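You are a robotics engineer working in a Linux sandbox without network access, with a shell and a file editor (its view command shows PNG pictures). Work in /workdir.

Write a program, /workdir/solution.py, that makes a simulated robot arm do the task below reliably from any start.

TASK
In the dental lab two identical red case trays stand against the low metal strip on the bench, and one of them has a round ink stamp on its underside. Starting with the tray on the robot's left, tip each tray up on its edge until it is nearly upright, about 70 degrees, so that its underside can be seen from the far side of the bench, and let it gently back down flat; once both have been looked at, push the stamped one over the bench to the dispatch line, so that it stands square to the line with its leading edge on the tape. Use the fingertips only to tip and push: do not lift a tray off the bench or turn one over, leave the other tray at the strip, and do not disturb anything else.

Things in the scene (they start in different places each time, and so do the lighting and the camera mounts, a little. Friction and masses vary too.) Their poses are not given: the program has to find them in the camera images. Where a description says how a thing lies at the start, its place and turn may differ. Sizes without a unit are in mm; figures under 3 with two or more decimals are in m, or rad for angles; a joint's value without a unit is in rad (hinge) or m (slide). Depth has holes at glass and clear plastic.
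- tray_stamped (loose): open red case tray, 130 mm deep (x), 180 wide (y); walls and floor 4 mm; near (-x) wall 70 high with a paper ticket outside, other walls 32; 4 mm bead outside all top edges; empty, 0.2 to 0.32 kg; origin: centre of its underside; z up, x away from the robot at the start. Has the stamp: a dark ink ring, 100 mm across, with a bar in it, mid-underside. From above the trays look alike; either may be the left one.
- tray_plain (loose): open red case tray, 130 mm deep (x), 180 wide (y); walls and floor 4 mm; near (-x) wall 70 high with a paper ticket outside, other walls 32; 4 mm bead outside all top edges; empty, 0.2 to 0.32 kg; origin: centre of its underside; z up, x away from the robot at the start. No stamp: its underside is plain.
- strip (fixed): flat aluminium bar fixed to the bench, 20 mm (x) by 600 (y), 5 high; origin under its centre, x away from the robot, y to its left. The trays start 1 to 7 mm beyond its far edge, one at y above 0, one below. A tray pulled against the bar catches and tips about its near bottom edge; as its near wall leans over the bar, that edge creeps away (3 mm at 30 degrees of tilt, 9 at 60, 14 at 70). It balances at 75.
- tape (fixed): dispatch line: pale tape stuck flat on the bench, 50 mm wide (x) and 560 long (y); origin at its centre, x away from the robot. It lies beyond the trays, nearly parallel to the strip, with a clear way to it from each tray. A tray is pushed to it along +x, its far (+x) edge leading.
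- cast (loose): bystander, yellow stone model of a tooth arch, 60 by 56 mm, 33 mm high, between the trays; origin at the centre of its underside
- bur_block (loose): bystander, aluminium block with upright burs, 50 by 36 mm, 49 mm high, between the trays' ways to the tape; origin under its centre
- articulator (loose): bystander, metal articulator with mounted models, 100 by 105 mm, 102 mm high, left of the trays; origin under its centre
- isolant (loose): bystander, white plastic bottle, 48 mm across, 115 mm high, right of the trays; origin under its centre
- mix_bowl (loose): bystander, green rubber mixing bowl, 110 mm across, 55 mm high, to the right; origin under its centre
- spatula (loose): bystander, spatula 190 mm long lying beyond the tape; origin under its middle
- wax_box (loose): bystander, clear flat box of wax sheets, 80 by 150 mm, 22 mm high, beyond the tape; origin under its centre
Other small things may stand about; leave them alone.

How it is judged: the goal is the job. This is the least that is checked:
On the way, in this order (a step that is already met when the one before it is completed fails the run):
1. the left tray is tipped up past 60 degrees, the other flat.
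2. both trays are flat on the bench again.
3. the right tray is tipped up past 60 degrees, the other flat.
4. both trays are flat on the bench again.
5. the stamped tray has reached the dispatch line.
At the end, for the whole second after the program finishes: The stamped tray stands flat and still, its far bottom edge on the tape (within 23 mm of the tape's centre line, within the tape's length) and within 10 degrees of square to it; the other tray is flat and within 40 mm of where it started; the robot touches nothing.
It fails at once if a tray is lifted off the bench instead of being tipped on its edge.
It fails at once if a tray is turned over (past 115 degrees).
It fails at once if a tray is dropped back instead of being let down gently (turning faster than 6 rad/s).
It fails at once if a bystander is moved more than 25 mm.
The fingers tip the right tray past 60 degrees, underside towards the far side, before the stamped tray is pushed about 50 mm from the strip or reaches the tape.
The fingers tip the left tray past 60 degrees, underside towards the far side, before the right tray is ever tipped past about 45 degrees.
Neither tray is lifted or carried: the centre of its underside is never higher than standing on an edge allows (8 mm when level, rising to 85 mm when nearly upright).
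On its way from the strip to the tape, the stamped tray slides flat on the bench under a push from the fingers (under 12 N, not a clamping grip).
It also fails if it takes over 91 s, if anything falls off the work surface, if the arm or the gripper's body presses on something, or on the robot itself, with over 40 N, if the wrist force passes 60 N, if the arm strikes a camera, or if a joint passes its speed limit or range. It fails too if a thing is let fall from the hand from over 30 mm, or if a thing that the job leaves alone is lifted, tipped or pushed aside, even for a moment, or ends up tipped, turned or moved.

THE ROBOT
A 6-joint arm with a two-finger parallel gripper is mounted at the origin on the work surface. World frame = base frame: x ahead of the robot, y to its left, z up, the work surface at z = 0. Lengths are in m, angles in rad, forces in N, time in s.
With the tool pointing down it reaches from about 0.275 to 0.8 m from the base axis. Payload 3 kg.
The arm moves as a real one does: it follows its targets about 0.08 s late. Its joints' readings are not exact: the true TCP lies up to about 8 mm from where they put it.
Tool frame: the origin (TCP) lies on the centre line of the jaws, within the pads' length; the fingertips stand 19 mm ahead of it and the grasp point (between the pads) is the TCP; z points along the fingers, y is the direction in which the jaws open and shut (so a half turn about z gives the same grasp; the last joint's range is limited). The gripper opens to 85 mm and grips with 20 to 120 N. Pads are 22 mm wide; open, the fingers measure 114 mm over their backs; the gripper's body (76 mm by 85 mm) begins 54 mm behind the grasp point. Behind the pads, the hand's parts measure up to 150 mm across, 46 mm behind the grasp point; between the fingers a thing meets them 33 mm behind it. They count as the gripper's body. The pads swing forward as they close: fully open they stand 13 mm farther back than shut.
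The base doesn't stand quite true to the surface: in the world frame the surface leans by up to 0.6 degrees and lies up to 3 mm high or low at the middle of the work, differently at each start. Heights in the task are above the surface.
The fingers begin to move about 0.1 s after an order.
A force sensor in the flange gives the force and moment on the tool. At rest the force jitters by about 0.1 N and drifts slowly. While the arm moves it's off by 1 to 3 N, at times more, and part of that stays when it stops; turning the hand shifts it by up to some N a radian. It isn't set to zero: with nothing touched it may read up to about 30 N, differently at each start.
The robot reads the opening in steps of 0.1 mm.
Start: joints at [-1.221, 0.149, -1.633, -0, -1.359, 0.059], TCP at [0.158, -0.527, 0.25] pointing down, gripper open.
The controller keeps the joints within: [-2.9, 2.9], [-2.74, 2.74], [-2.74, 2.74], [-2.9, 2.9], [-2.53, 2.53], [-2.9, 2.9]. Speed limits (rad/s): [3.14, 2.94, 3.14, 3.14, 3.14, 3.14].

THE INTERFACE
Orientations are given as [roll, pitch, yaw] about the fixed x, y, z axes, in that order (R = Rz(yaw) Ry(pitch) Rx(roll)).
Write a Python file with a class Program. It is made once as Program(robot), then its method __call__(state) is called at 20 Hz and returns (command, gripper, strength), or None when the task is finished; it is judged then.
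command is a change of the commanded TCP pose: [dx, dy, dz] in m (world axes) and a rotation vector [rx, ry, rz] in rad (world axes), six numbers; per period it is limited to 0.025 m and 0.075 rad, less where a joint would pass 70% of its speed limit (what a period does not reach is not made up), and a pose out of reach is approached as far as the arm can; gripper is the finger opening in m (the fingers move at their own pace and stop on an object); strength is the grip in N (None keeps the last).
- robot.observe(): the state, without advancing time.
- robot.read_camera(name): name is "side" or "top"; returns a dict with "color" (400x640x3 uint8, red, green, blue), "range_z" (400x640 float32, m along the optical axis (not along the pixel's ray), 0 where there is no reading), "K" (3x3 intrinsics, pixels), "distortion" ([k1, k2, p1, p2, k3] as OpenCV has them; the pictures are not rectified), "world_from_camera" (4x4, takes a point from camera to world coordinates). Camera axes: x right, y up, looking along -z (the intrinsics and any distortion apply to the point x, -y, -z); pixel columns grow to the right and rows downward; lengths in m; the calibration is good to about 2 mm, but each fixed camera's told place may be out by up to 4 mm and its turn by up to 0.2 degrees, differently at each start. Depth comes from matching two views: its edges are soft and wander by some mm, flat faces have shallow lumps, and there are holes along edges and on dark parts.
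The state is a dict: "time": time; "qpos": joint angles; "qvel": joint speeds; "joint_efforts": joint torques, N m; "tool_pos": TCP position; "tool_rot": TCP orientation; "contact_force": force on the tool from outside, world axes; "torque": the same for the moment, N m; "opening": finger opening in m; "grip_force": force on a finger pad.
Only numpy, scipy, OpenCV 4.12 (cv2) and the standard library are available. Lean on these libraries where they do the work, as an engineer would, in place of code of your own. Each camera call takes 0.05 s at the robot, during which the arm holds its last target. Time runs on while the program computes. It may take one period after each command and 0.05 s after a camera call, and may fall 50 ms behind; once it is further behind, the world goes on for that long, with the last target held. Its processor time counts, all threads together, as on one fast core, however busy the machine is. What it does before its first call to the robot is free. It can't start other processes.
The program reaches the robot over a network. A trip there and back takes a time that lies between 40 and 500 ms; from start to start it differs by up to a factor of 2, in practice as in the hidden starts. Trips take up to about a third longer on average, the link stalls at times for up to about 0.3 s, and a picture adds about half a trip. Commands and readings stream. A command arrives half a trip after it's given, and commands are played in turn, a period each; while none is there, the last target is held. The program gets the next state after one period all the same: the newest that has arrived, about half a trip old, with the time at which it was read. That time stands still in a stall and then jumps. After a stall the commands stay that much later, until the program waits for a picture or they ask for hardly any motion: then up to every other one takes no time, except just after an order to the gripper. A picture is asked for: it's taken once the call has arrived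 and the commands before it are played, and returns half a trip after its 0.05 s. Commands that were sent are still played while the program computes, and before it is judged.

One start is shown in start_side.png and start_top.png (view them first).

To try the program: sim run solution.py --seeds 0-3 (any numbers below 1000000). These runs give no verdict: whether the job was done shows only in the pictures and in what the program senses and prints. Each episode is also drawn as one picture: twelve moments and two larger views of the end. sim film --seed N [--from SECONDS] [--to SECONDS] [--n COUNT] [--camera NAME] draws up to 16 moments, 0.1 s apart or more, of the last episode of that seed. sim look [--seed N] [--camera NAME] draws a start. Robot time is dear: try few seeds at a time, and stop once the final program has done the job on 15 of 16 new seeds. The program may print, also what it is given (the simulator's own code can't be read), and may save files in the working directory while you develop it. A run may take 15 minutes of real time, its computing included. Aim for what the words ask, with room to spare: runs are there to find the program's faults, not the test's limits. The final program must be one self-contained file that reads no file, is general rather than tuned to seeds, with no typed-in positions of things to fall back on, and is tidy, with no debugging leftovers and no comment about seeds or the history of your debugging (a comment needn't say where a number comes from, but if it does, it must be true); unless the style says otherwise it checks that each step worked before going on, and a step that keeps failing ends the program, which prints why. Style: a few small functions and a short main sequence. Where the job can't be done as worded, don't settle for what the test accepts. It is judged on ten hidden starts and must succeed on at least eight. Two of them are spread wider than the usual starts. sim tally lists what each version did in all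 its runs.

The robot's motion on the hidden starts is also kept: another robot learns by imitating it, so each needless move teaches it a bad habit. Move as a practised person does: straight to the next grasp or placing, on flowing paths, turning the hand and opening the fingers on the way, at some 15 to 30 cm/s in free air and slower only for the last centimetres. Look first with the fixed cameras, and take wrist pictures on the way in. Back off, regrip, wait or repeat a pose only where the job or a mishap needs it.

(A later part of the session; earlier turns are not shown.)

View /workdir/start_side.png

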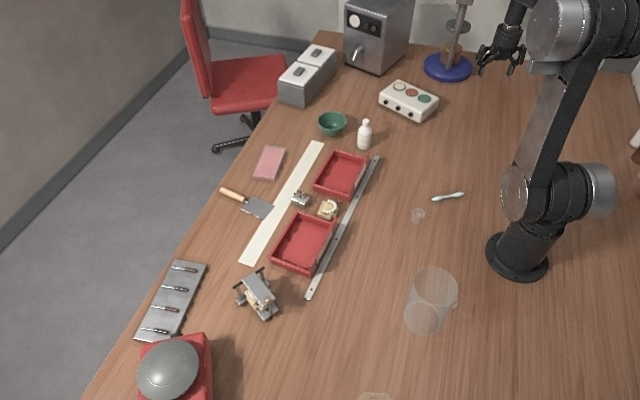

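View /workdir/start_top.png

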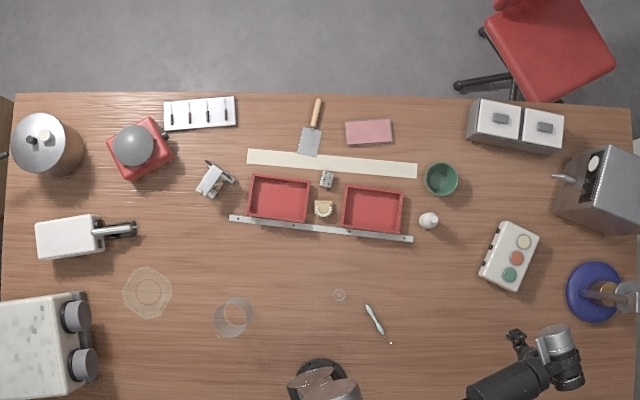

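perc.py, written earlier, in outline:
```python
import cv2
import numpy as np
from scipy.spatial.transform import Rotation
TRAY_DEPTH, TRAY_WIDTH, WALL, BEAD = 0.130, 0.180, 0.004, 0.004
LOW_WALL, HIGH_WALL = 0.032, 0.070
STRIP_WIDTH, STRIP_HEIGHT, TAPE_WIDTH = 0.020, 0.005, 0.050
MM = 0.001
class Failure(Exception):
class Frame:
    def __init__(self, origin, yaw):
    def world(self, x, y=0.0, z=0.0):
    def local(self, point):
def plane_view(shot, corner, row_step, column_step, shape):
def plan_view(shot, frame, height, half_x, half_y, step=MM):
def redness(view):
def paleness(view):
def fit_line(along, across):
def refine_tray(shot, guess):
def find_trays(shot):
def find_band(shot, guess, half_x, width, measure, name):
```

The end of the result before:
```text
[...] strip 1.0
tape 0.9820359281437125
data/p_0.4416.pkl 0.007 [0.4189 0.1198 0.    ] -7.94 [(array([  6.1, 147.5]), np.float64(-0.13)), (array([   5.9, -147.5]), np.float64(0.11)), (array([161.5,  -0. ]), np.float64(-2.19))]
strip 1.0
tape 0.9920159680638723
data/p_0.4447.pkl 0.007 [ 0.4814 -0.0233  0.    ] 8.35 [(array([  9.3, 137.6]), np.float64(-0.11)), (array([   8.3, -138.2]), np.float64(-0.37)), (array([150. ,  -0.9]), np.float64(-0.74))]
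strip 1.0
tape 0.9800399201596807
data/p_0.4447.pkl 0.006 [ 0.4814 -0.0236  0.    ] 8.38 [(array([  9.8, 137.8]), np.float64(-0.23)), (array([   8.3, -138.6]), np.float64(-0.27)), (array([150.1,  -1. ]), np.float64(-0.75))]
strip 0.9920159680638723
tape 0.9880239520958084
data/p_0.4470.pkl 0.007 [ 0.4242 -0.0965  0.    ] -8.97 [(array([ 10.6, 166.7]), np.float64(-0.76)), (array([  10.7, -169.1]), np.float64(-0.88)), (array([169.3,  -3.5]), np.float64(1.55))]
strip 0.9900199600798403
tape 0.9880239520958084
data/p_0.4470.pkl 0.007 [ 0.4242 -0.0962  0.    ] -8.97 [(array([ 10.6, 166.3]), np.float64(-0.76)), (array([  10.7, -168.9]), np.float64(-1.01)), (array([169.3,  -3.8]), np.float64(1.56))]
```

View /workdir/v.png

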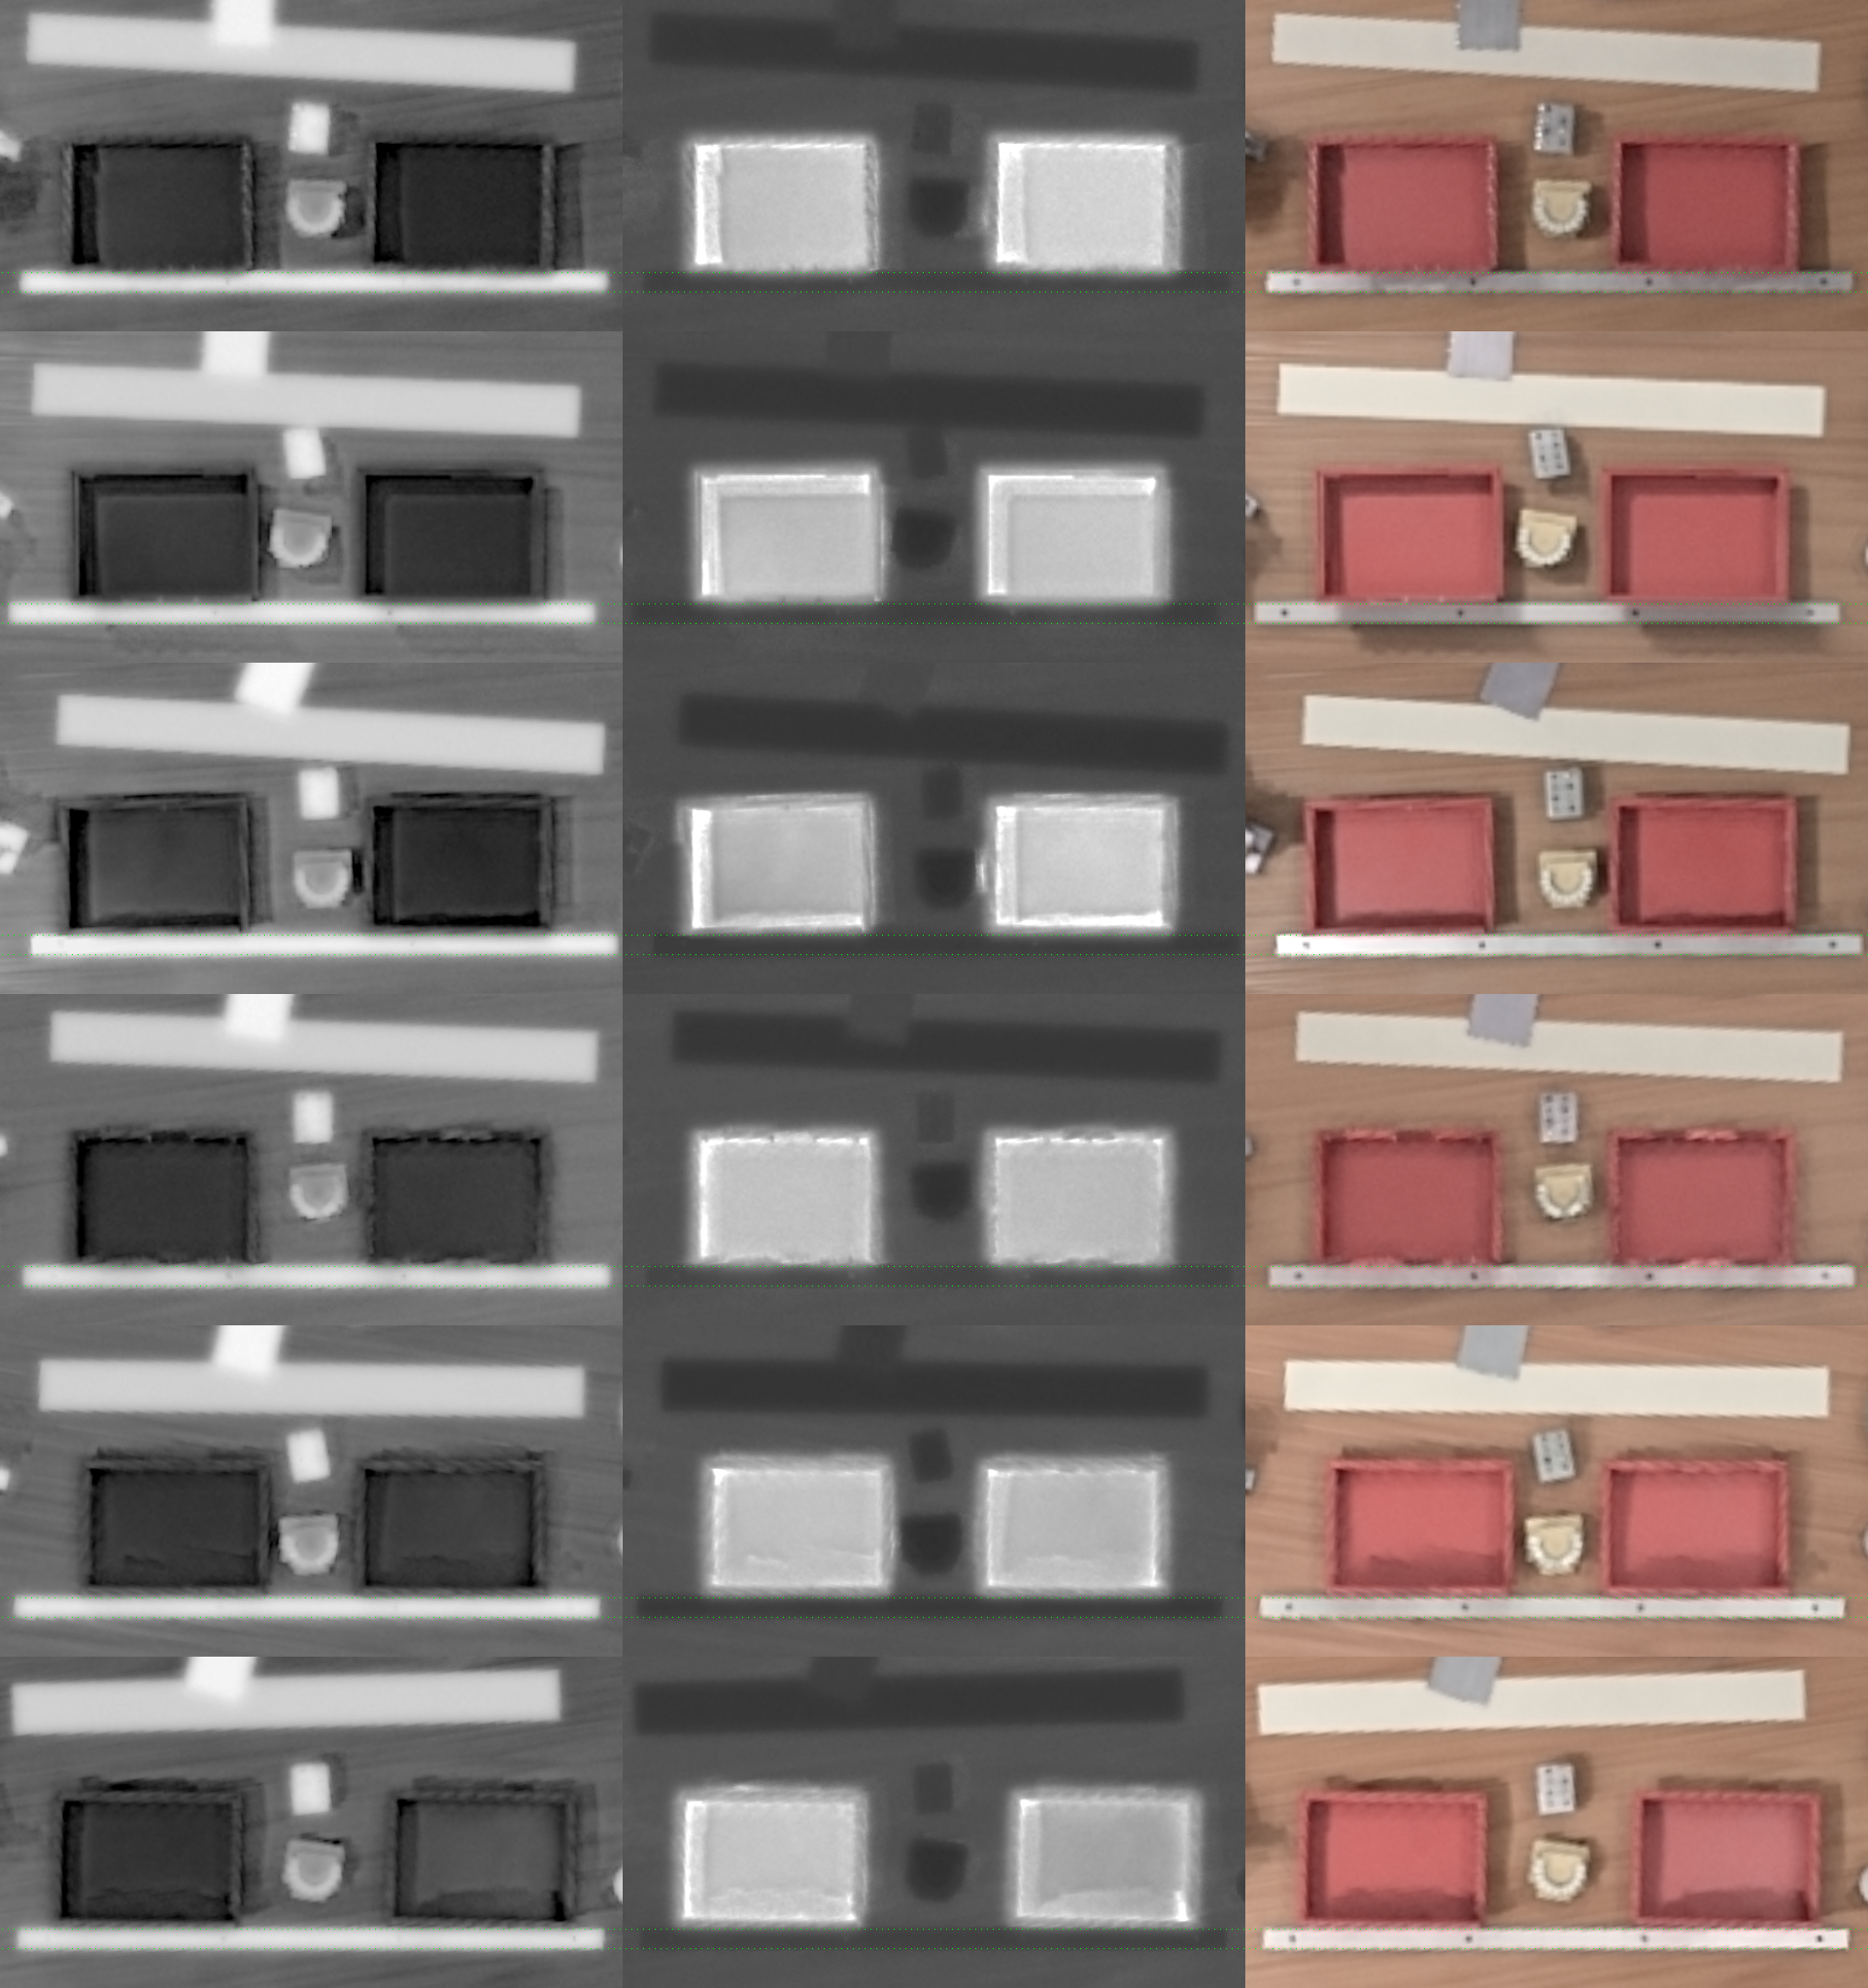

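```bash
cd /workdir; cat > ex1.py <<'E'
import pickle
DT=.05
rad=np.radians
def hand(yaw,lean,turn=0):
    return Rotation.from_euler('z',yaw)*Rotation.from_euler('y',-lean)*Rotation.from_euler('xyz',[np.pi,0,-np.pi/2+turn])
def tipoff(g): return np.array([0,-g/2,.019-.013*(g/.085)**2.4])
def tippath(th,wt):
    def R(t): return np.array([[np.cos(t),-np.sin(t)],[np.sin(t),np.cos(t)]])
    p=np.array([0,.005])+R(min(th,rad(91)))@[.130,wt-.005]
    piv=np.array([0,.005])
    if th>rad(91):
        piv=np.array([-.064,0]); p=piv+R(th-rad(91))@(p-piv)
    return p
class Program:
    def __init__(s,robot):
        s.r=robot;s.gen=s.main();s.log=[];s.shots={};s.tag='';s.g=.085
    def __call__(s,st):
        s.st=st
        if not s.log: s.p=st['tool_pos'].copy();s.R=Rotation.from_euler('xyz',st['tool_rot'])
        s.log.append(dict(st,tag=s.tag,cp=s.p.copy()))
        try: p,R=next(s.gen)
        except StopIteration:
            pickle.dump((s.log,s.shots,s.yaw),open('/workdir/data/ex.pkl','wb'));return None
        c=np.r_[p-s.p,(R*s.R.inv()).as_rotvec()];s.p,s.R=p,R
        return c,s.g,20
    def move(s,p,R,T):
        p0,R0=s.p,s.R;rv=(R*R0.inv()).as_rotvec();n=round(T/DT)
        for i in range(1,n+1):
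            a=(1-np.cos(np.pi*i/n))/2; yield p0+a*(p-p0),Rotation.from_rotvec(a*rv)*R0
    def hold(s,T):
        for i in range(round(T/DT)): yield s.p,s.R
    def snap(s,k): s.shots[k]={n:s.r.read_camera(n) for n in('top','side')}
    def main(s):
        trays,strip,tape=survey(s.r.read_camera('top'));s.yaw=strip.yaw
        F=Frame(trays[0].origin,strip.yaw);R=hand(F.yaw,rad(-25));s.g=.045
        s.tag='go';yield from s.move(F.world(.065,0,.20),R,3.2)
        yield from s.move(F.world(.065+.015,0,.014)-R.apply(tipoff(s.g)),R,1.2)
        yield from s.hold(.3); f0=s.st['contact_force'];s.tag='down'
        for i in range(60):
            if (s.st['contact_force']-f0)[2]>3:break
            yield s.p-[0,0,.0005],R
        z0=(s.st['tool_pos']+R.apply(tipoff(s.g)))[2];print('z0',z0)
        yield from s.hold(.3)
        s.tag='up';s.g=.02;wt=.019
        yield from s.move(F.world(.065+.012,0,z0+wt)-R.apply(tipoff(s.g)),R,.5)
        yield from s.hold(.3); f0=s.st['contact_force'];s.tag='in'
        for i in range(90):
            if (s.st['contact_force']-f0)@F.x>4:break
            yield s.p-F.x*.0005,R
        yield from s.hold(.5)
        T0=F.local(s.p+R.apply(tipoff(s.g)));print(T0,strip.local(F.world(*T0)))
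        O=T0[[0,2]]-tippath(0,wt);dr=0;th0=0
        for th1,T in((70,4),(90,1.5),(100,1.5),(85,1.5),(0,5)):
            n=round(T/DT)
            for i in range(1,n+7):
                th=rad(th0+(th1-th0)*(1-np.cos(np.pi*min(1,i/n)))/2)
                u=np.array([np.cos(th),np.sin(th)])
                f=((s.st['contact_force']-f0)@F.axes)[[0,2]]
                if np.linalg.norm(f)>35: return
                dr=np.clip(dr+np.clip((f@u-6)*.00002,-.0002,.0003),-.006,.008)
                q=O+tippath(th,wt)+dr*u;R=hand(F.yaw,rad(-25)+th*.5)
                s.tag='a%.0f/%.1f'%(np.degrees(th),dr*1e3)
                yield F.world(q[0],0,q[1])-R.apply(tipoff(s.g)),R
            th0=th1;s.snap(th1)
        s.tag='out';s.g=.045;yield from s.hold(.6)
        yield from s.move(s.p+[0,0,.08],R,.8)
E
cat > show.py <<'E'
import pickle,sys,numpy as np
from perc import Frame
np.set_printoptions(suppress=True,linewidth=200)
log,shots,yaw=pickle.load(open(sys.argv[1],'rb'));A=Frame([0,0,0],yaw).axes
f0=[l for l in log if l['tag']=='in'][0]['contact_force']
for l in log[::int(sys.argv[2])]:
    print('%.2f %-10s'%(l['time'],l['tag']),(l['tool_pos']@A*1e3).round(1),((l['cp']-l['tool_pos'])@A*1e3).round(1),'F',((l['contact_force']-f0)@A).round(1),'g %.1f %.1f'%(l['opening']*1e3,l['grip_force']),l['qpos'].round(2))
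E
cat perc.py ex1.py > run.py; sim run run.py --seeds 2; python3 show.py data/ex.pkl 3
```

```text
seed 2: ran (28.52 s)
  peaks (forces smoothed over 0.04 s; joint_speed as a share of its limit): {'wrist_N': 29.88, 'joint_speed': 0.36}
  printed:
    z0 0.009920497167326587
    [5.50000000e-02 6.47826683e-17 2.89204972e-02] [0.13530923 0.15232074 0.0289205 ]
seed 2 drawn, picture: /workdir/pics/film_7_2.png
1 run
0.00            [ 224.6 -501.8  249.7] [0. 0. 0.] F [1.  0.4 0.7] g 85.4 0.0 [-1.22  0.15 -1.63  0.   -1.36  0.06]
0.27 go         [ 224.6 -501.8  249.7] [ 1.8  4.3 -0.3] F [1.1 0.3 0.8] g 85.4 0.0 [-1.22  0.15 -1.63  0.   -1.36  0.06]
0.42 go         [ 226.3 -499.5  250.1] [ 5.5 14.7 -1.4] F [ 0.9 -0.6  0.3] g 68.6 0.0 [-1.22  0.15 -1.64  0.   -1.36  0.07]
0.57 go         [ 231.2 -484.6  248.8] [ 9.2 20.5 -1.4] F [0.7 0.2 0.6] g 46.6 0.0 [-1.19  0.12 -1.67 -0.01 -1.36  0.1 ]
0.72 go         [ 240.6 -462.9  247.7] [11.8 27.4 -2.1] F [ 1.2 -0.5  1.3] g 45.0 0.0 [-1.15  0.08 -1.71 -0.02 -1.36  0.16]
0.87 go         [ 252.8 -434.3  245.9] [14.6 34.3 -2.6] F [ 1.3 -1.2  0.7] g 45.0 0.0 [-1.09  0.04 -1.76 -0.03 -1.36  0.24]
1.02 go         [ 268.7 -399.8  243.7] [16.2 41.6 -3. ] F [ 1.2 -0.6  1.5] g 45.0 0.0 [-1.01 -0.01 -1.82 -0.05 -1.36  0.34]
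1.17 go         [ 286.7 -358.   241.1] [18.  47.1 -3.5] F [ 0.3 -1.2  1. ] g 45.0 0.0 [-0.91 -0.06 -1.87 -0.07 -1.37  0.46]
1.32 go         [ 306.8 -310.5  238.3] [19.6 51.2 -3.9] F [ 0.4 -2.1  0.1] g 45.0 0.0 [-0.79 -0.1  -1.92 -0.08 -1.39  0.61]
1.47 go         [ 328.7 -258.6  235.3] [20.8 54.2 -4.4] F [ 1.4 -0.2 -0.8] g 45.0 0.0 [-0.66 -0.12 -1.95 -0.08 -1.41  0.77]
1.62 go         [ 351.6 -204.4  233.7] [21.7 57.  -6.4] F [ 1.9 -0.1  0.5] g 45.0 0.0 [-0.52 -0.12 -1.96 -0.08 -1.44  0.94]
1.77 go         [ 372.1 -148.1  228.9] [25.5 58.4 -5.3] F [ 1.3 -1.1 -0.5] g 45.0 0.0 [-0.37 -0.1  -1.95 -0.08 -1.47  1.12]
1.92 go         [397.  -90.4 225.5] [24.7 58.1 -5.5] F [-0.1 -1.   1.9] g 45.0 0.0 [-0.23 -0.04 -1.9  -0.05 -1.5   1.28]
2.07 go         [421.5 -33.2 222.2] [23.6 56.6 -5.7] F [ 1.9 -0.9 -0.5] g 45.0 0.0 [-0.11  0.04 -1.83 -0.03 -1.52  1.42]
2.22 go         [445.2  22.4 218.9] [22.  53.8 -5.8] F [ 0.8  0.4 -0.3] g 45.0 0.0 [-0.01  0.13 -1.75  0.01 -1.55  1.55]
2.37 go         [467.6  75.2 215.8] [20.1 49.8 -5.8] F [0.3 0.3 0.6] g 45.0 0.0 [ 0.07  0.22 -1.65  0.04 -1.58  1.66]
2.52 go         [488.3 124.  212.9] [17.8 44.8 -5.7] F [ 1.  -0.5  0.7] g 45.0 0.0 [ 0.14  0.32 -1.54  0.07 -1.62  1.75]
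2.67 go         [506.8 167.7 210.3] [15.1 38.9 -5.4] F [-0.3 -0.4 -0.3] g 45.0 0.0 [ 0.19  0.41 -1.43  0.1  -1.65  1.82]
2.82 go         [522.7 205.3 208. ] [12.2 32.2 -5.1] F [-0.3 -1.2 -0.8] g 45.0 0.0 [ 0.24  0.5  -1.32  0.12 -1.69  1.89]
2.97 go         [535.6 236.1 206. ] [ 9.1 24.8 -4.6] F [ 1.2 -0.9  0.9] g 45.0 0.0 [ 0.27  0.57 -1.22  0.14 -1.72  1.94]
3.12 go         [545.4 259.4 204.4] [ 5.8 16.9 -4. ] F [1.2 0.1 0.4] g 45.0 0.0 [ 0.29  0.63 -1.14  0.16 -1.75  1.97]
3.27 go         [551.7 274.6 203.2] [ 2.5  8.8 -3.2] F [ 0.9 -0.8  0.4] g 45.0 0.0 [ 0.3   0.67 -1.09  0.17 -1.77  2.  ]
3.42 go         [554.2 282.3 202. ] [ 0.2  1.6 -4.8] F [ 1.4 -0.3  0.2] g 45.0 0.0 [ 0.31  0.69 -1.06  0.18 -1.78  2.01]
3.57 go         [554.2 283.1 199.4] [  0.4   0.8 -16.2] F [ 0.9 -0.4  0.9] g 45.0 0.0 [ 0.31  0.7  -1.05  0.18 -1.78  2.01]
3.72 go         [556.3 284.4 186.9] [ -1.5  -0.5 -27.4] F [ 0.9 -1.   1.5] g 45.0 0.0 [ 0.31  0.71 -1.06  0.18 -1.76  2.01]
3.87 go         [555.1 284.3 159.6] [ -0.1  -0.4 -30. ] F [ 0.8 -0.6  1.5] g 45.0 0.0 [ 0.31  0.73 -1.09  0.18 -1.72  2.  ]
4.02 go         [554.7 284.5 128.6] [  0.5  -0.6 -30.5] F [ 1.1 -0.2 -0.4] g 45.0 0.0 [ 0.31  0.76 -1.11  0.18 -1.67  1.99]
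4.17 go         [554.8 284.7  97.1] [  0.7  -0.8 -27.3] F [-1.1  0.1  0.8] g 45.0 0.0 [ 0.31  0.79 -1.13  0.18 -1.62  1.98]
4.32 go         [554.9 284.8  68.6] [  0.8  -0.9 -19.6] F [ 1.2 -0.   0.5] g 45.0 0.0 [ 0.31  0.82 -1.14  0.18 -1.58  1.97]
4.47 go         [554.9 284.8  48. ] [ 0.9 -0.9 -9.1] F [0.5 0.3 0.2] g 45.0 0.0 [ 0.31  0.84 -1.15  0.18 -1.55  1.97]
4.62 go         [555.  284.8  38.6] [ 0.8 -1.  -0.4] F [ 1.4 -0.5  0.5] g 45.0 0.0 [ 0.31  0.86 -1.15  0.18 -1.54  1.97]
4.77 go         [555.1 284.9  38.1] [ 0.8 -1.   0.1] F [ 1.1 -0.2  0.7] g 45.0 0.0 [ 0.31  0.86 -1.15  0.18 -1.54  1.97]
4.92 down       [555.2 284.5  38.1] [ 0.6 -0.6 -0.9] F [ 1.3 -0.5  0.6] g 45.0 0.0 [ 0.31  0.86 -1.15  0.18 -1.54  1.97]
5.07 down       [555.6 284.5  37.9] [ 0.2 -0.6 -2.3] F [ 0.7 -0.6  0.4] g 45.0 0.0 [ 0.31  0.86 -1.15  0.18 -1.54  1.97]
5.22 down       [556.2 284.7  37.5] [-0.4 -0.8 -3.4] F [ 0.6 -0.6  0.7] g 45.0 0.0 [ 0.31  0.86 -1.15  0.18 -1.53  1.96]
5.37 down       [556.  284.6  35.4] [-0.2 -0.7 -2.7] F [0.4 0.  0.6] g 45.0 0.0 [ 0.31  0.86 -1.15  0.18 -1.53  1.96]
5.52 down       [555.9 284.5  34. ] [-0.  -0.6 -2.3] F [ 3.2  0.6 13.7] g 45.0 6.4 [ 0.31  0.86 -1.15  0.18 -1.53  1.96]
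5.67 down       [555.8 284.5  33.9] [-0.  -0.6 -2.3] F [ 4.2  0.6 16. ] g 45.0 7.6 [ 0.31  0.86 -1.15  0.18 -1.53  1.96]
5.82 up         [555.9 284.5  33.9] [ 0.2 -0.6 -1.8] F [ 4.2  0.9 16. ] g 45.0 7.6 [ 0.31  0.86 -1.15  0.18 -1.53  1.96]
5.97 up         [556.2 284.4  33.8] [ 2.8 -0.5  4.2] F [ 8.7  0.1 10.2] g 41.6 4.7 [ 0.31  0.86 -1.15  0.18 -1.53  1.96]
6.12 up         [556.1 284.1  35. ] [ 7.1 -0.2 11.2] F [-0.1 -0.  -0.4] g 20.5 0.0 [ 0.31  0.86 -1.14  0.18 -1.54  1.96]
6.27 up         [561.8 284.3  45.3] [ 3.3 -0.4  4.7] F [ 0.5 -1.5 -0.2] g 20.0 0.3 [ 0.3   0.86 -1.12  0.18 -1.56  1.96]
6.42 up         [564.9 284.2  50. ] [ 0.2 -0.3  0. ] F [ 0.1 -0.1 -0.2] g 20.0 0.3 [ 0.3   0.86 -1.11  0.18 -1.57  1.96]
6.57 up         [565.1 283.6  50. ] [ 0.1  0.3 -0. ] F [ 0.   0.4 -0. ] g 20.0 0.3 [ 0.3   0.86 -1.11  0.18 -1.57  1.97]
6.72 in         [565.1 283.5  50.1] [-1.4  0.4 -0.1] F [ 0.4  0.2 -0. ] g 20.0 0.1 [ 0.3   0.86 -1.11  0.18 -1.57  1.97]
6.87 in         [565.1 283.5  50.1] [-2.9  0.4 -0.1] F [ 0.4 -0.   0.2] g 20.0 0.1 [ 0.3   0.86 -1.11  0.18 -1.57  1.97]
7.02 in         [562.4 282.2  48.5] [-1.7  1.7  1.5] F [ 1.2 -0.5  0.4] g 20.0 0.0 [ 0.3   0.86 -1.12  0.18 -1.57  1.97]
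7.17 in         [560.9 281.5  49.3] [-1.7  2.4  0.7] F [ 1.2 -0.2  0.2] g 20.0 0.0 [ 0.3   0.86 -1.13  0.18 -1.57  1.97]
7.32 in         [560.2 281.2  50.4] [-2.5  2.7 -0.4] F [ 0.2 -0.4  0.1] g 20.0 0.0 [ 0.3   0.85 -1.13  0.18 -1.56  1.97]
7.47 in         [559.  280.6  50.5] [-2.8  3.3 -0.5] F [1.  0.1 0.1] g 20.0 0.0 [ 0.3   0.85 -1.14  0.18 -1.56  1.97]
7.62 in         [557.2 281.2  50.5] [-2.6  2.7 -0.5] F [ 1.3 -0.7  0.4] g 20.0 0.0 [ 0.3   0.84 -1.14  0.18 -1.56  1.97]
7.77 in         [555.3 282.3  50.6] [-2.1  1.6 -0.6] F [ 1.1 -0.5 -0.1] g 20.0 0.0 [ 0.31  0.84 -1.15  0.18 -1.55  1.97]
7.92 in         [553.3 283.3  50.6] [-1.6  0.6 -0.6] F [ 1.2 -0.8  0.2] g 20.0 0.0 [ 0.31  0.83 -1.16  0.18 -1.55  1.97]
8.07 in         [551.9 283.5  50.6] [-1.7  0.4 -0.6] F [ 2.1 -0.   0.7] g 20.0 0.4 [ 0.31  0.83 -1.16  0.18 -1.55  1.97]
8.22 in         [550.2 283.6  50.6] [-1.6  0.3 -0.6] F [ 2.1 -0.4  0.3] g 20.0 0.4 [ 0.31  0.83 -1.17  0.18 -1.55  1.97]
8.37 in         [548.7 283.6  50.6] [-1.5  0.3 -0.6] F [ 2.  -0.2  0.3] g 20.0 0.4 [ 0.31  0.82 -1.17  0.18 -1.54  1.97]
8.52 in         [547.2 283.7  50.6] [-1.5  0.2 -0.6] F [ 2.6 -0.7  0.2] g 20.0 0.4 [ 0.31  0.82 -1.18  0.18 -1.54  1.97]
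8.67 in         [545.8 283.6  50.6] [-1.6  0.3 -0.6] F [ 3.6 -1.4  0.3] g 20.0 0.9 [ 0.31  0.82 -1.18  0.18 -1.54  1.97]
8.82 in         [545.1 283.5  50.6] [-1.9  0.4 -0.6] F [ 8.5 -2.   0.3] g 20.0 2.9 [ 0.31  0.81 -1.19  0.18 -1.54  1.97]
8.97 in         [544.9 283.5  51. ] [-1.7  0.4 -1. ] F [ 9.8 -1.7  0.3] g 20.0 3.6 [ 0.31  0.81 -1.19  0.18 -1.53  1.97]
9.12 in         [544.9 283.5  51.1] [-1.8  0.4 -1.1] F [ 9.6 -1.5  0.9] g 20.0 3.5 [ 0.31  0.81 -1.19  0.18 -1.53  1.97]
9.27 in         [544.9 283.5  51. ] [-1.7  0.4 -1. ] F [ 9.6 -1.7  0.7] g 20.0 3.5 [ 0.31  0.81 -1.19  0.18 -1.53  1.97]
9.42 a0/0.2     [544.9 283.5  51. ] [-1.6  0.4 -0.5] F [ 9.4 -1.8  0.4] g 20.0 3.5 [ 0.31  0.81 -1.19  0.18 -1.53  1.97]
9.57 a1/0.4     [544.9 283.5  51.4] [-1.7  0.4  0.8] F [ 8.8 -1.5  0.5] g 20.0 3.2 [ 0.31  0.81 -1.19  0.18 -1.53  1.97]
9.72 a2/0.6     [544.4 283.8  52.9] [-1.7  0.1  2. ] F [10.1 -3.8  1.2] g 20.0 3.6 [ 0.31  0.8  -1.2   0.18 -1.53  1.97]
9.87 a4/0.8     [543.6 284.6  55.7] [-1.6 -0.7  2.9] F [ 9.6 -3.9  0.4] g 20.0 3.7 [ 0.32  0.79 -1.21  0.18 -1.52  1.98]
10.02 a6/1.0     [542.5 285.   59.4] [-1.6 -1.1  3.9] F [ 7.8 -2.9  0.8] g 20.0 3.1 [ 0.32  0.77 -1.23  0.18 -1.51  1.98]
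10.17 a8/1.1     [541.  285.1  64. ] [-1.7 -1.2  4.8] F [ 7.2 -2.9  0.5] g 20.0 2.6 [ 0.32  0.75 -1.25  0.17 -1.49  1.98]
10.32 a11/1.2    [539.  285.3  69.5] [-2.  -1.4  5.6] F [ 6.3 -2.4 -0.3] g 20.0 2.1 [ 0.33  0.72 -1.28  0.17 -1.47  1.99]
10.47 a14/1.1    [536.4 285.1  75.6] [-2.4 -1.2  6.3] F [ 3.5 -0.7 -0.3] g 20.0 1.4 [ 0.33  0.69 -1.31  0.16 -1.45  2.  ]
10.62 a18/0.9    [533.1 284.7  82.6] [-2.9 -0.8  6.5] F [ 2.9  0.7 -0.7] g 20.0 0.7 [ 0.34  0.65 -1.34  0.14 -1.42  2.  ]
10.77 a22/0.7    [529.2 284.3  89.9] [-3.6 -0.4  6.6] F [ 1.9  0.1 -0.7] g 20.0 0.4 [ 0.35  0.61 -1.38  0.13 -1.4   2.01]
10.92 a25/0.4    [524.9 283.9  97.5] [-4.7  0.   6.5] F [ 1.7 -0.5 -0.1] g 20.0 0.3 [ 0.36  0.57 -1.42  0.12 -1.37  2.03]
11.07 a30/0.1    [519.7 283.7 105.1] [-5.5  0.2  6.2] F [ 1.2 -0.5  0. ] g 20.0 0.3 [ 0.37  0.53 -1.47  0.1  -1.34  2.04]
11.22 a34/-0.2   [513.6 283.7 112.4] [-6.1  0.2  5.9] F [1.5 0.1 0.3] g 20.0 0.3 [ 0.39  0.48 -1.51  0.09 -1.31  2.06]
11.37 a38/-0.5   [506.9 283.7 119.4] [-6.6  0.2  5.4] F [ 1.4 -0.9 -0.6] g 20.0 0.3 [ 0.4   0.43 -1.56  0.07 -1.27  2.07]
11.52 a42/-0.7   [499.6 283.7 126. ] [-6.9  0.2  4.8] F [ 2.  -0.2 -0.8] g 20.0 0.3 [ 0.41  0.39 -1.6   0.06 -1.24  2.09]
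11.67 a46/-1.1   [492.1 283.7 132. ] [-7.2  0.2  4.1] F [ 1.9 -0.5 -0.6] g 20.0 0.2 [ 0.43  0.34 -1.65  0.04 -1.21  2.12]
11.82 a50/-1.3   [484.2 283.7 137.3] [-7.2  0.2  3.4] F [ 1.8 -0.6  0.6] g 20.0 0.2 [ 0.45  0.29 -1.7   0.02 -1.18  2.14]
11.97 a53/-1.6   [476.5 283.7 141.8] [-7.1  0.2  2.7] F [1.7 0.2 0.8] g 20.0 0.2 [ 0.47  0.25 -1.74 -0.   -1.15  2.17]
12.12 a57/-1.9   [468.8 283.7 145.5] [-6.8  0.2  2.1] F [ 1.7 -0.1 -0.7] g 20.0 0.2 [ 0.48  0.21 -1.78 -0.02 -1.12  2.19]
12.27 a60/-2.2   [461.5 283.7 148.5] [-6.4  0.2  1.5] F [ 2.1 -1.   0.5] g 20.0 0.2 [ 0.5   0.17 -1.82 -0.04 -1.1   2.22]
12.42 a62/-2.5   [454.7 283.7 150.9] [-5.8  0.2  1. ] F [ 1.4 -0.4  0.6] g 20.0 0.2 [ 0.52  0.14 -1.86 -0.06 -1.07  2.25]
12.57 a65/-2.8   [448.5 283.7 152.7] [-5.   0.2  0.5] F [ 1.7 -0.4  0. ] g 20.0 0.2 [ 0.53  0.11 -1.89 -0.08 -1.05  2.27]
12.72 a67/-3.1   [443.2 283.7 153.9] [-4.2  0.2  0.1] F [ 1.8 -0.5  1. ] g 20.0 0.2 [ 0.55  0.09 -1.92 -0.1  -1.04  2.29]
12.87 a68/-3.3   [438.7 283.7 154.8] [-3.3  0.2 -0.2] F [1.1 0.2 1.6] g 20.0 0.2 [ 0.56  0.07 -1.94 -0.11 -1.02  2.31]
13.02 a69/-3.6   [435.3 283.8 155.3] [-2.4  0.1 -0.5] F [ 1.5 -0.4  1.2] g 20.0 0.3 [ 0.57  0.05 -1.96 -0.12 -1.01  2.33]
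13.17 a70/-3.9   [432.9 283.8 155.5] [-1.4  0.1 -0.7] F [ 1.5 -0.5  1.9] g 20.0 0.3 [ 0.58  0.04 -1.97 -0.13 -1.01  2.34]
13.32 a70/-4.1   [431.6 283.7 155.4] [-0.4  0.2 -0.8] F [ 1.5 -0.1  1.5] g 20.0 0.2 [ 0.58  0.04 -1.97 -0.14 -1.    2.35]
13.47 a70/-4.3   [431.3 283.7 155.3] [-0.2  0.2 -0.9] F [ 1.2 -0.5  1.4] g 20.0 0.2 [ 0.58  0.04 -1.98 -0.14 -1.    2.35]
13.92 a70/-4.6   [431.2 283.7 155. ] [-0.3  0.2 -0.8] F [ 1.7 -0.1  1.3] g 20.0 0.2 [ 0.58  0.04 -1.98 -0.14 -1.    2.35]
14.07 a71/-4.8   [431.  283.6 154.6] [-2.   0.3 -0.4] F [2.1 0.1 2.6] g 20.0 0.9 [ 0.58  0.04 -1.98 -0.14 -1.    2.35]
14.22 a73/-4.9   [429.4 283.7 154.6] [-4.3  0.2  0.1] F [2.3 0.1 4.5] g 20.0 1.9 [ 0.59  0.03 -1.99 -0.14 -0.99  2.36]
14.37 a75/-5.0   [424.9 283.7 155.2] [-5.5  0.2  0.1] F [ 2.5 -0.3  4.4] g 20.0 1.8 [ 0.6   0.01 -2.01 -0.16 -0.98  2.38]
14.52 a78/-5.1   [419.  283.6 155.8] [-6.4  0.3 -0.1] F [1.7 0.1 3.8] g 20.0 1.7 [ 0.62 -0.01 -2.04 -0.18 -0.97  2.41]
14.67 a81/-5.1   [412.  283.6 156.2] [-6.7  0.3 -0.5] F [1.9 0.9 4.6] g 20.0 1.6 [ 0.64 -0.04 -2.07 -0.21 -0.95  2.45]
14.82 a84/-5.3   [404.7 283.7 156.2] [-6.4  0.2 -0.9] F [ 0.8 -0.2  3.7] g 20.0 1.4 [ 0.66 -0.07 -2.11 -0.24 -0.93  2.49]
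14.97 a87/-5.4   [397.7 283.7 155.8] [-5.5  0.2 -1.2] F [0.5 0.2 4.4] g 20.0 1.5 [ 0.69 -0.1  -2.14 -0.28 -0.91  2.53]
15.12 a89/-5.5   [391.8 283.7 155.2] [-4.1  0.2 -1.3] F [-0.1  0.1  4.5] g 20.0 1.6 [ 0.71 -0.12 -2.17 -0.31 -0.9   2.57]
15.27 a90/-5.6   [387.4 283.8 154.6] [-2.3  0.1 -1.2] F [ 0.4 -0.2  4.4] g 20.0 1.8 [ 0.72 -0.14 -2.19 -0.33 -0.89  2.6 ]
15.42 a90/-5.6   [385.  283.8 154.2] [-0.4  0.1 -0.9] F [ 0.9 -0.1  5.8] g 20.0 2.2 [ 0.73 -0.14 -2.2  -0.34 -0.88  2.62]
15.57 a90/-5.6   [384.7 283.8 154.1] [-0.1  0.1 -0.8] F [0.5 0.3 6.4] g 20.0 2.3 [ 0.73 -0.15 -2.2  -0.34 -0.88  2.63]
16.02 a90/-5.6   [384.7 283.8 154.1] [-0.1  0.1 -0.8] F [ 0.6 -0.4  6.7] g 20.0 2.3 [ 0.73 -0.15 -2.2  -0.34 -0.88  2.63]
16.17 a90/-5.6   [384.7 283.8 154.1] [-1.1  0.1 -0.9] F [ 0.5 -0.1  6.3] g 20.0 2.3 [ 0.73 -0.15 -2.2  -0.34 -0.88  2.63]
16.32 a91/-5.4   [384.4 283.8 153.9] [-2.7  0.1 -0.5] F [0.6 0.5 9.3] g 20.0 3.9 [ 0.73 -0.15 -2.21 -0.35 -0.88  2.63]
16.47 a92/-5.2   [382.3 283.8 153.9] [-3.6  0.1  0.4] F [1.8 0.5 6.1] g 20.0 2.6 [ 0.74 -0.16 -2.21 -0.36 -0.88  2.65]
16.62 a94/-5.3   [378.8 283.2 154.1] [-3.6  0.7  1. ] F [1.6 0.8 1.4] g 20.0 0.8 [ 0.75 -0.17 -2.23 -0.37 -0.88  2.67]
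16.77 a96/-5.7   [374.8 282.9 154.8] [-3.3  1.   0.8] F [ 1.4 -0.9  0.7] g 20.0 0.3 [ 0.77 -0.18 -2.24 -0.39 -0.87  2.69]
16.92 a97/-6.0   [371.2 283.4 155.9] [-3.3  0.5  0.1] F [ 2.  -1.   1.6] g 20.0 0.3 [ 0.78 -0.2  -2.26 -0.41 -0.87  2.72]
17.07 a98/-6.0   [367.5 283.6 156.5] [-2.9  0.3  0. ] F [1.8 0.3 0.3] g 20.0 0.3 [ 0.8  -0.21 -2.27 -0.43 -0.87  2.74]
17.22 a99/-6.0   [364.3 283.7 157.1] [-2.1  0.2 -0.2] F [0.6 0.  0.8] g 20.0 0.0 [ 0.81 -0.22 -2.29 -0.45 -0.87  2.77]
17.37 a100/-6.0  [362.  283.7 157.6] [-1.2  0.2 -0.4] F [0.7 0.3 1.1] g 20.0 0.0 [ 0.82 -0.23 -2.3  -0.46 -0.87  2.78]
17.52 a100/-6.0  [360.8 283.7 157.8] [-0.2  0.1 -0.6] F [ 1.1 -0.4  0.8] g 20.0 0.0 [ 0.82 -0.23 -2.3  -0.47 -0.87  2.79]
17.67 a100/-6.0  [360.6 283.8 157.8] [-0.   0.1 -0.6] F [ 1.  -0.5  0.5] g 20.0 0.0 [ 0.82 -0.23 -2.3  -0.47 -0.87  2.8 ]
18.12 a100/-6.0  [360.6 283.8 157.8] [ 0.1  0.1 -0.6] F [ 1.3 -0.4  0.7] g 20.0 0.0 [ 0.82 -0.23 -2.3  -0.47 -0.87  2.8 ]
18.27 a99/-6.0   [360.6 283.8 157.8] [ 1.6  0.1 -0.8] F [ 0.7 -0.3  0.7] g 20.0 0.0 [ 0.82 -0.23 -2.3  -0.47 -0.87  2.8 ]
18.42 a98/-6.0   [360.6 283.6 157.6] [ 4.7  0.3 -1.1] F [ 0.3 -0.5  0.8] g 20.0 0.0 [ 0.82 -0.23 -2.3  -0.47 -0.87  2.78]
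18.57 a96/-6.0   [363.7 284.4 157.3] [ 6.  -0.5 -1.6] F [0.3 0.5 0.6] g 20.0 0.0 [ 0.81 -0.22 -2.29 -0.45 -0.87  2.76]
18.72 a94/-6.0   [370.1 284.8 157.2] [ 4.9 -1.  -2.7] F [-2.3 -3.5 12.5] g 20.0 5.9 [ 0.79 -0.2  -2.26 -0.42 -0.87  2.73]
18.87 a92/-5.4   [377.5 285.9 158. ] [ 3.1 -2.  -4.4] F [-2.6 -6.8 23. ] g 20.0 10.9 [ 0.77 -0.18 -2.24 -0.4  -0.87  2.69]
19.02 a89/-4.5   [384.4 286.4 158.8] [ 1.5 -2.5 -4.1] F [-2.6 -8.7 29.4] g 20.0 14.4 [ 0.75 -0.16 -2.21 -0.37 -0.87  2.65]
19.17 a87/-3.6   [389.8 286.3 159.7] [ 0.7 -2.4 -3.5] F [-1.5 -6.6 24.5] g 20.0 11.5 [ 0.73 -0.14 -2.19 -0.34 -0.88  2.61]
19.32 a86/-2.7   [394.  286.2 160.5] [-0.  -2.3 -3. ] F [ 0.1 -4.7 19.4] g 20.0 8.9 [ 0.71 -0.13 -2.17 -0.32 -0.89  2.58]
19.47 a85/-2.0   [397.1 286.1 161. ] [-1.1 -2.2 -2.7] F [ 0.6 -3.  15.1] g 20.0 6.9 [ 0.7  -0.12 -2.15 -0.3  -0.9   2.56]
19.62 a85/-1.5   [398.8 285.9 161.3] [-2.4 -2.  -2.5] F [-0.5 -2.5 12.6] g 20.0 5.7 [ 0.69 -0.11 -2.14 -0.29 -0.91  2.55]
19.77 a85/-1.2   [399.1 285.9 161.4] [-2.5 -2.  -2.2] F [ 0.2 -1.4 11.8] g 20.0 5.2 [ 0.69 -0.11 -2.14 -0.28 -0.91  2.54]
20.21 a85/-0.8   [398.9 285.8 161.5] [-2.3 -1.9 -1.9] F [-0.  -1.  10.4] g 20.0 4.7 [ 0.69 -0.11 -2.14 -0.28 -0.91  2.54]
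20.36 a85/-0.6   [398.9 285.8 161.5] [-1.5 -1.9 -1.6] F [-0.3 -1.4  9.6] g 20.0 4.4 [ 0.69 -0.11 -2.14 -0.28 -0.91  2.54]
20.51 a84/-0.5   [399.2 285.7 161.8] [-0.1 -1.8 -1.7] F [-0.1 -0.5  6.2] g 20.0 2.8 [ 0.69 -0.11 -2.14 -0.28 -0.91  2.53]
20.66 a83/-0.4   [400.9 285.7 161.9] [ 0.7 -1.8 -1.7] F [ 0.5 -0.2  6.2] g 20.0 2.6 [ 0.68 -0.1  -2.13 -0.27 -0.92  2.52]
20.81 a82/-0.4   [403.5 285.7 162. ] [ 1.5 -1.8 -1.7] F [ 0.  -0.5  5.7] g 20.0 2.5 [ 0.67 -0.09 -2.12 -0.26 -0.92  2.51]
20.96 a80/-0.4   [406.8 285.6 162.1] [ 2.4 -1.7 -1.8] F [0.9 0.2 6.4] g 20.0 2.6 [ 0.66 -0.08 -2.1  -0.24 -0.93  2.49]
21.11 a78/-0.4   [411.1 285.6 162.1] [ 3.1 -1.7 -1.9] F [0.6 0.9 6.2] g 20.0 2.4 [ 0.65 -0.06 -2.08 -0.22 -0.94  2.46]
21.26 a75/-0.4   [416.1 285.5 161.9] [ 3.9 -1.6 -2.1] F [0.4 1.7 5.9] g 20.0 2.5 [ 0.63 -0.04 -2.06 -0.2  -0.96  2.43]
21.41 a73/-0.4   [422.  285.4 161.5] [ 4.5 -1.5 -2.5] F [1.3 1.  5.5] g 20.0 2.5 [ 0.61 -0.02 -2.03 -0.18 -0.97  2.4 ]
21.56 a70/-0.4   [428.4 285.3 160.7] [ 5.  -1.4 -2.8] F [1.5 1.1 6. ] g 20.0 2.6 [ 0.6   0.01 -2.   -0.16 -0.99  2.37]
21.71 a66/-0.4   [435.5 285.1 159.5] [ 5.4 -1.2 -3.3] F [1.5 0.4 6.5] g 20.0 2.7 [ 0.57  0.04 -1.96 -0.13 -1.01  2.34]
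21.86 a63/-0.4   [443.  285.  157.8] [ 5.8 -1.1 -3.7] F [ 2.8 -0.3  6.1] g 20.0 2.7 [ 0.55  0.07 -1.93 -0.11 -1.03  2.3 ]
22.01 a59/-0.3   [450.9 284.7 155.6] [ 6.  -0.8 -4.2] F [ 3.4 -0.2  6.4] g 20.0 2.8 [ 0.53  0.11 -1.89 -0.08 -1.05  2.27]
22.16 a56/-0.2   [458.9 284.5 152.7] [ 6.3 -0.6 -4.7] F [ 2.5 -0.1  6.9] g 20.0 3.0 [ 0.51  0.15 -1.84 -0.06 -1.08  2.24]
22.31 a52/-0.2   [467.2 284.4 149.2] [ 6.2 -0.5 -5.2] F [3.7 0.3 5.8] g 20.0 3.0 [ 0.49  0.19 -1.8  -0.03 -1.11  2.21]
22.46 a48/-0.1   [475.6 284.4 145.2] [ 5.9 -0.5 -5.8] F [ 3.9 -0.3  6.1] g 20.0 3.1 [ 0.47  0.23 -1.76 -0.01 -1.14  2.18]
22.61 a44/-0.0   [483.9 284.4 140.5] [ 5.6 -0.5 -6.4] F [ 5.  -0.1  6. ] g 20.0 3.3 [ 0.45  0.28 -1.71  0.01 -1.17  2.15]
22.76 a40/0.1    [491.8 284.4 135.2] [ 5.2 -0.5 -6.8] F [ 4.6 -0.4  5.4] g 20.0 3.2 [ 0.44  0.32 -1.66  0.03 -1.2   2.13]
22.91 a36/0.2    [499.5 284.4 129.4] [ 4.6 -0.5 -7.2] F [5.5 0.3 5.5] g 20.0 3.5 [ 0.42  0.37 -1.62  0.05 -1.23  2.1 ]
23.06 a32/0.3    [506.7 284.4 123.1] [ 3.9 -0.5 -7.5] F [6.2 0.8 5.2] g 20.0 3.6 [ 0.4   0.41 -1.57  0.07 -1.26  2.08]
23.21 a28/0.4    [513.4 284.4 116.5] [ 3.1 -0.5 -7.7] F [7.7 1.7 5.1] g 20.0 3.9 [ 0.39  0.46 -1.53  0.08 -1.29  2.06]
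23.36 a24/0.6    [519.4 284.5 109.7] [ 2.4 -0.6 -7.7] F [7.9 2.4 5. ] g 20.0 4.1 [ 0.38  0.5  -1.49  0.1  -1.32  2.05]
23.51 a21/0.8    [524.9 284.5 102.7] [ 1.7 -0.6 -7.6] F [8.1 1.6 5.1] g 20.0 4.2 [ 0.37  0.54 -1.45  0.11 -1.34  2.03]
23.66 a18/1.0    [529.7 284.5  95.7] [ 1.  -0.6 -7.4] F [9.1 2.1 3.8] g 20.0 4.4 [ 0.36  0.58 -1.41  0.12 -1.37  2.02]
23.81 a14/1.2    [533.9 284.5  88.9] [ 0.3 -0.6 -7. ] F [9.  1.8 4.4] g 20.0 4.5 [ 0.35  0.62 -1.37  0.13 -1.4   2.01]
23.96 a12/1.5    [537.4 284.6  82.3] [-0.3 -0.7 -6.5] F [9.7 2.6 3.3] g 20.0 4.6 [ 0.34  0.66 -1.34  0.14 -1.42  2.  ]
24.11 a9/1.7     [540.3 284.6  76. ] [-0.8 -0.7 -5.9] F [10.5  3.4  3. ] g 20.0 4.7 [ 0.33  0.69 -1.3   0.15 -1.44  1.99]
24.26 a7/2.0     [542.7 284.6  70.3] [-1.2 -0.7 -5.3] F [10.3  2.8  2.1] g 20.0 4.8 [ 0.33  0.72 -1.28  0.16 -1.46  1.99]
24.41 a5/2.3     [544.5 284.4  65. ] [-1.5 -0.5 -4.4] F [9.8 2.  1.9] g 20.0 4.6 [ 0.32  0.75 -1.25  0.16 -1.48  1.98]
24.56 a3/2.5     [546.  284.4  60.4] [-1.7 -0.5 -3.6] F [10.7  2.   2.3] g 20.0 4.6 [ 0.32  0.77 -1.23  0.17 -1.5   1.98]
24.71 a2/2.8     [547.  284.3  56.8] [-1.9 -0.4 -2.9] F [9.  0.7 8.3] g 20.0 4.2 [ 0.32  0.79 -1.21  0.17 -1.51  1.98]
24.86 a1/2.9     [546.5 283.5  53.6] [-0.8  0.4 -1.9] F [ 4.4 -0.5  2. ] g 20.0 1.3 [ 0.31  0.8  -1.2   0.18 -1.52  1.97]
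25.01 a0/2.7     [545.8 283.4  51.4] [ 0.   0.5 -0.9] F [ 2.8 -0.1  1.3] g 20.0 0.7 [ 0.31  0.81 -1.19  0.18 -1.53  1.97]
25.16 a0/2.5     [545.5 283.6  50.4] [ 0.1  0.3 -0.4] F [ 2.  -0.3  0.5] g 20.0 0.3 [ 0.31  0.82 -1.19  0.18 -1.54  1.97]
25.31 a0/2.3     [545.5 283.7  50.2] [-0.   0.2 -0.2] F [ 1.9 -0.3  0.1] g 20.0 0.3 [ 0.31  0.82 -1.18  0.18 -1.54  1.97]
25.46 a0/2.0     [545.5 283.7  50.2] [-0.3  0.2 -0.2] F [ 1.9 -0.4  0.3] g 20.0 0.3 [ 0.31  0.82 -1.18  0.18 -1.54  1.97]
25.90 out        [545.5 283.7  50.2] [-0.3  0.2 -0.2] F [ 1.9 -0.6  0.3] g 20.0 0.2 [ 0.31  0.82 -1.18  0.18 -1.54  1.97]
26.05 out        [545.5 283.7  50.2] [-0.3  0.2 -0.2] F [ 1.4 -0.1  0.6] g 38.3 0.0 [ 0.31  0.82 -1.18  0.18 -1.54  1.97]
26.20 out        [545.5 283.7  50.2] [-0.3  0.2 -0.2] F [ 1.2 -0.4  0.4] g 45.0 0.0 [ 0.31  0.82 -1.18  0.18 -1.54  1.97]
26.35 out        [545.5 283.7  50.2] [-0.3  0.2 -0.2] F [ 1.3 -0.4  0.4] g 45.0 0.0 [ 0.31  0.82 -1.18  0.18 -1.54  1.97]
26.50 out        [545.5 283.7  50.2] [-0.3  0.2  6.5] F [ 1.2 -0.2  0.1] g 45.0 0.0 [ 0.31  0.82 -1.18  0.18 -1.54  1.97]
26.65 out        [545.1 283.5  55.2] [ 0.1  0.4 19.5] F [ 1.1 -0.3 -0.5] g 45.0 0.0 [ 0.31  0.81 -1.18  0.18 -1.55  1.97]
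26.80 out        [542.7 282.3  73.6] [ 2.5  1.6 24.3] F [ 0.4 -0.6 -0. ] g 45.0 0.0 [ 0.31  0.79 -1.18  0.18 -1.58  1.98]
26.95 out        [543.9 282.9  98.8] [ 1.3  1.  19.5] F [ 0.4 -0.8 -0.5] g 45.0 0.0 [ 0.31  0.76 -1.17  0.18 -1.61  1.98]
27.10 out        [545.2 283.4 120.5] [-0.1  0.5  8.8] F [ 0.9  0.5 -0. ] g 45.0 0.0 [ 0.31  0.74 -1.16  0.18 -1.64  1.99]
```

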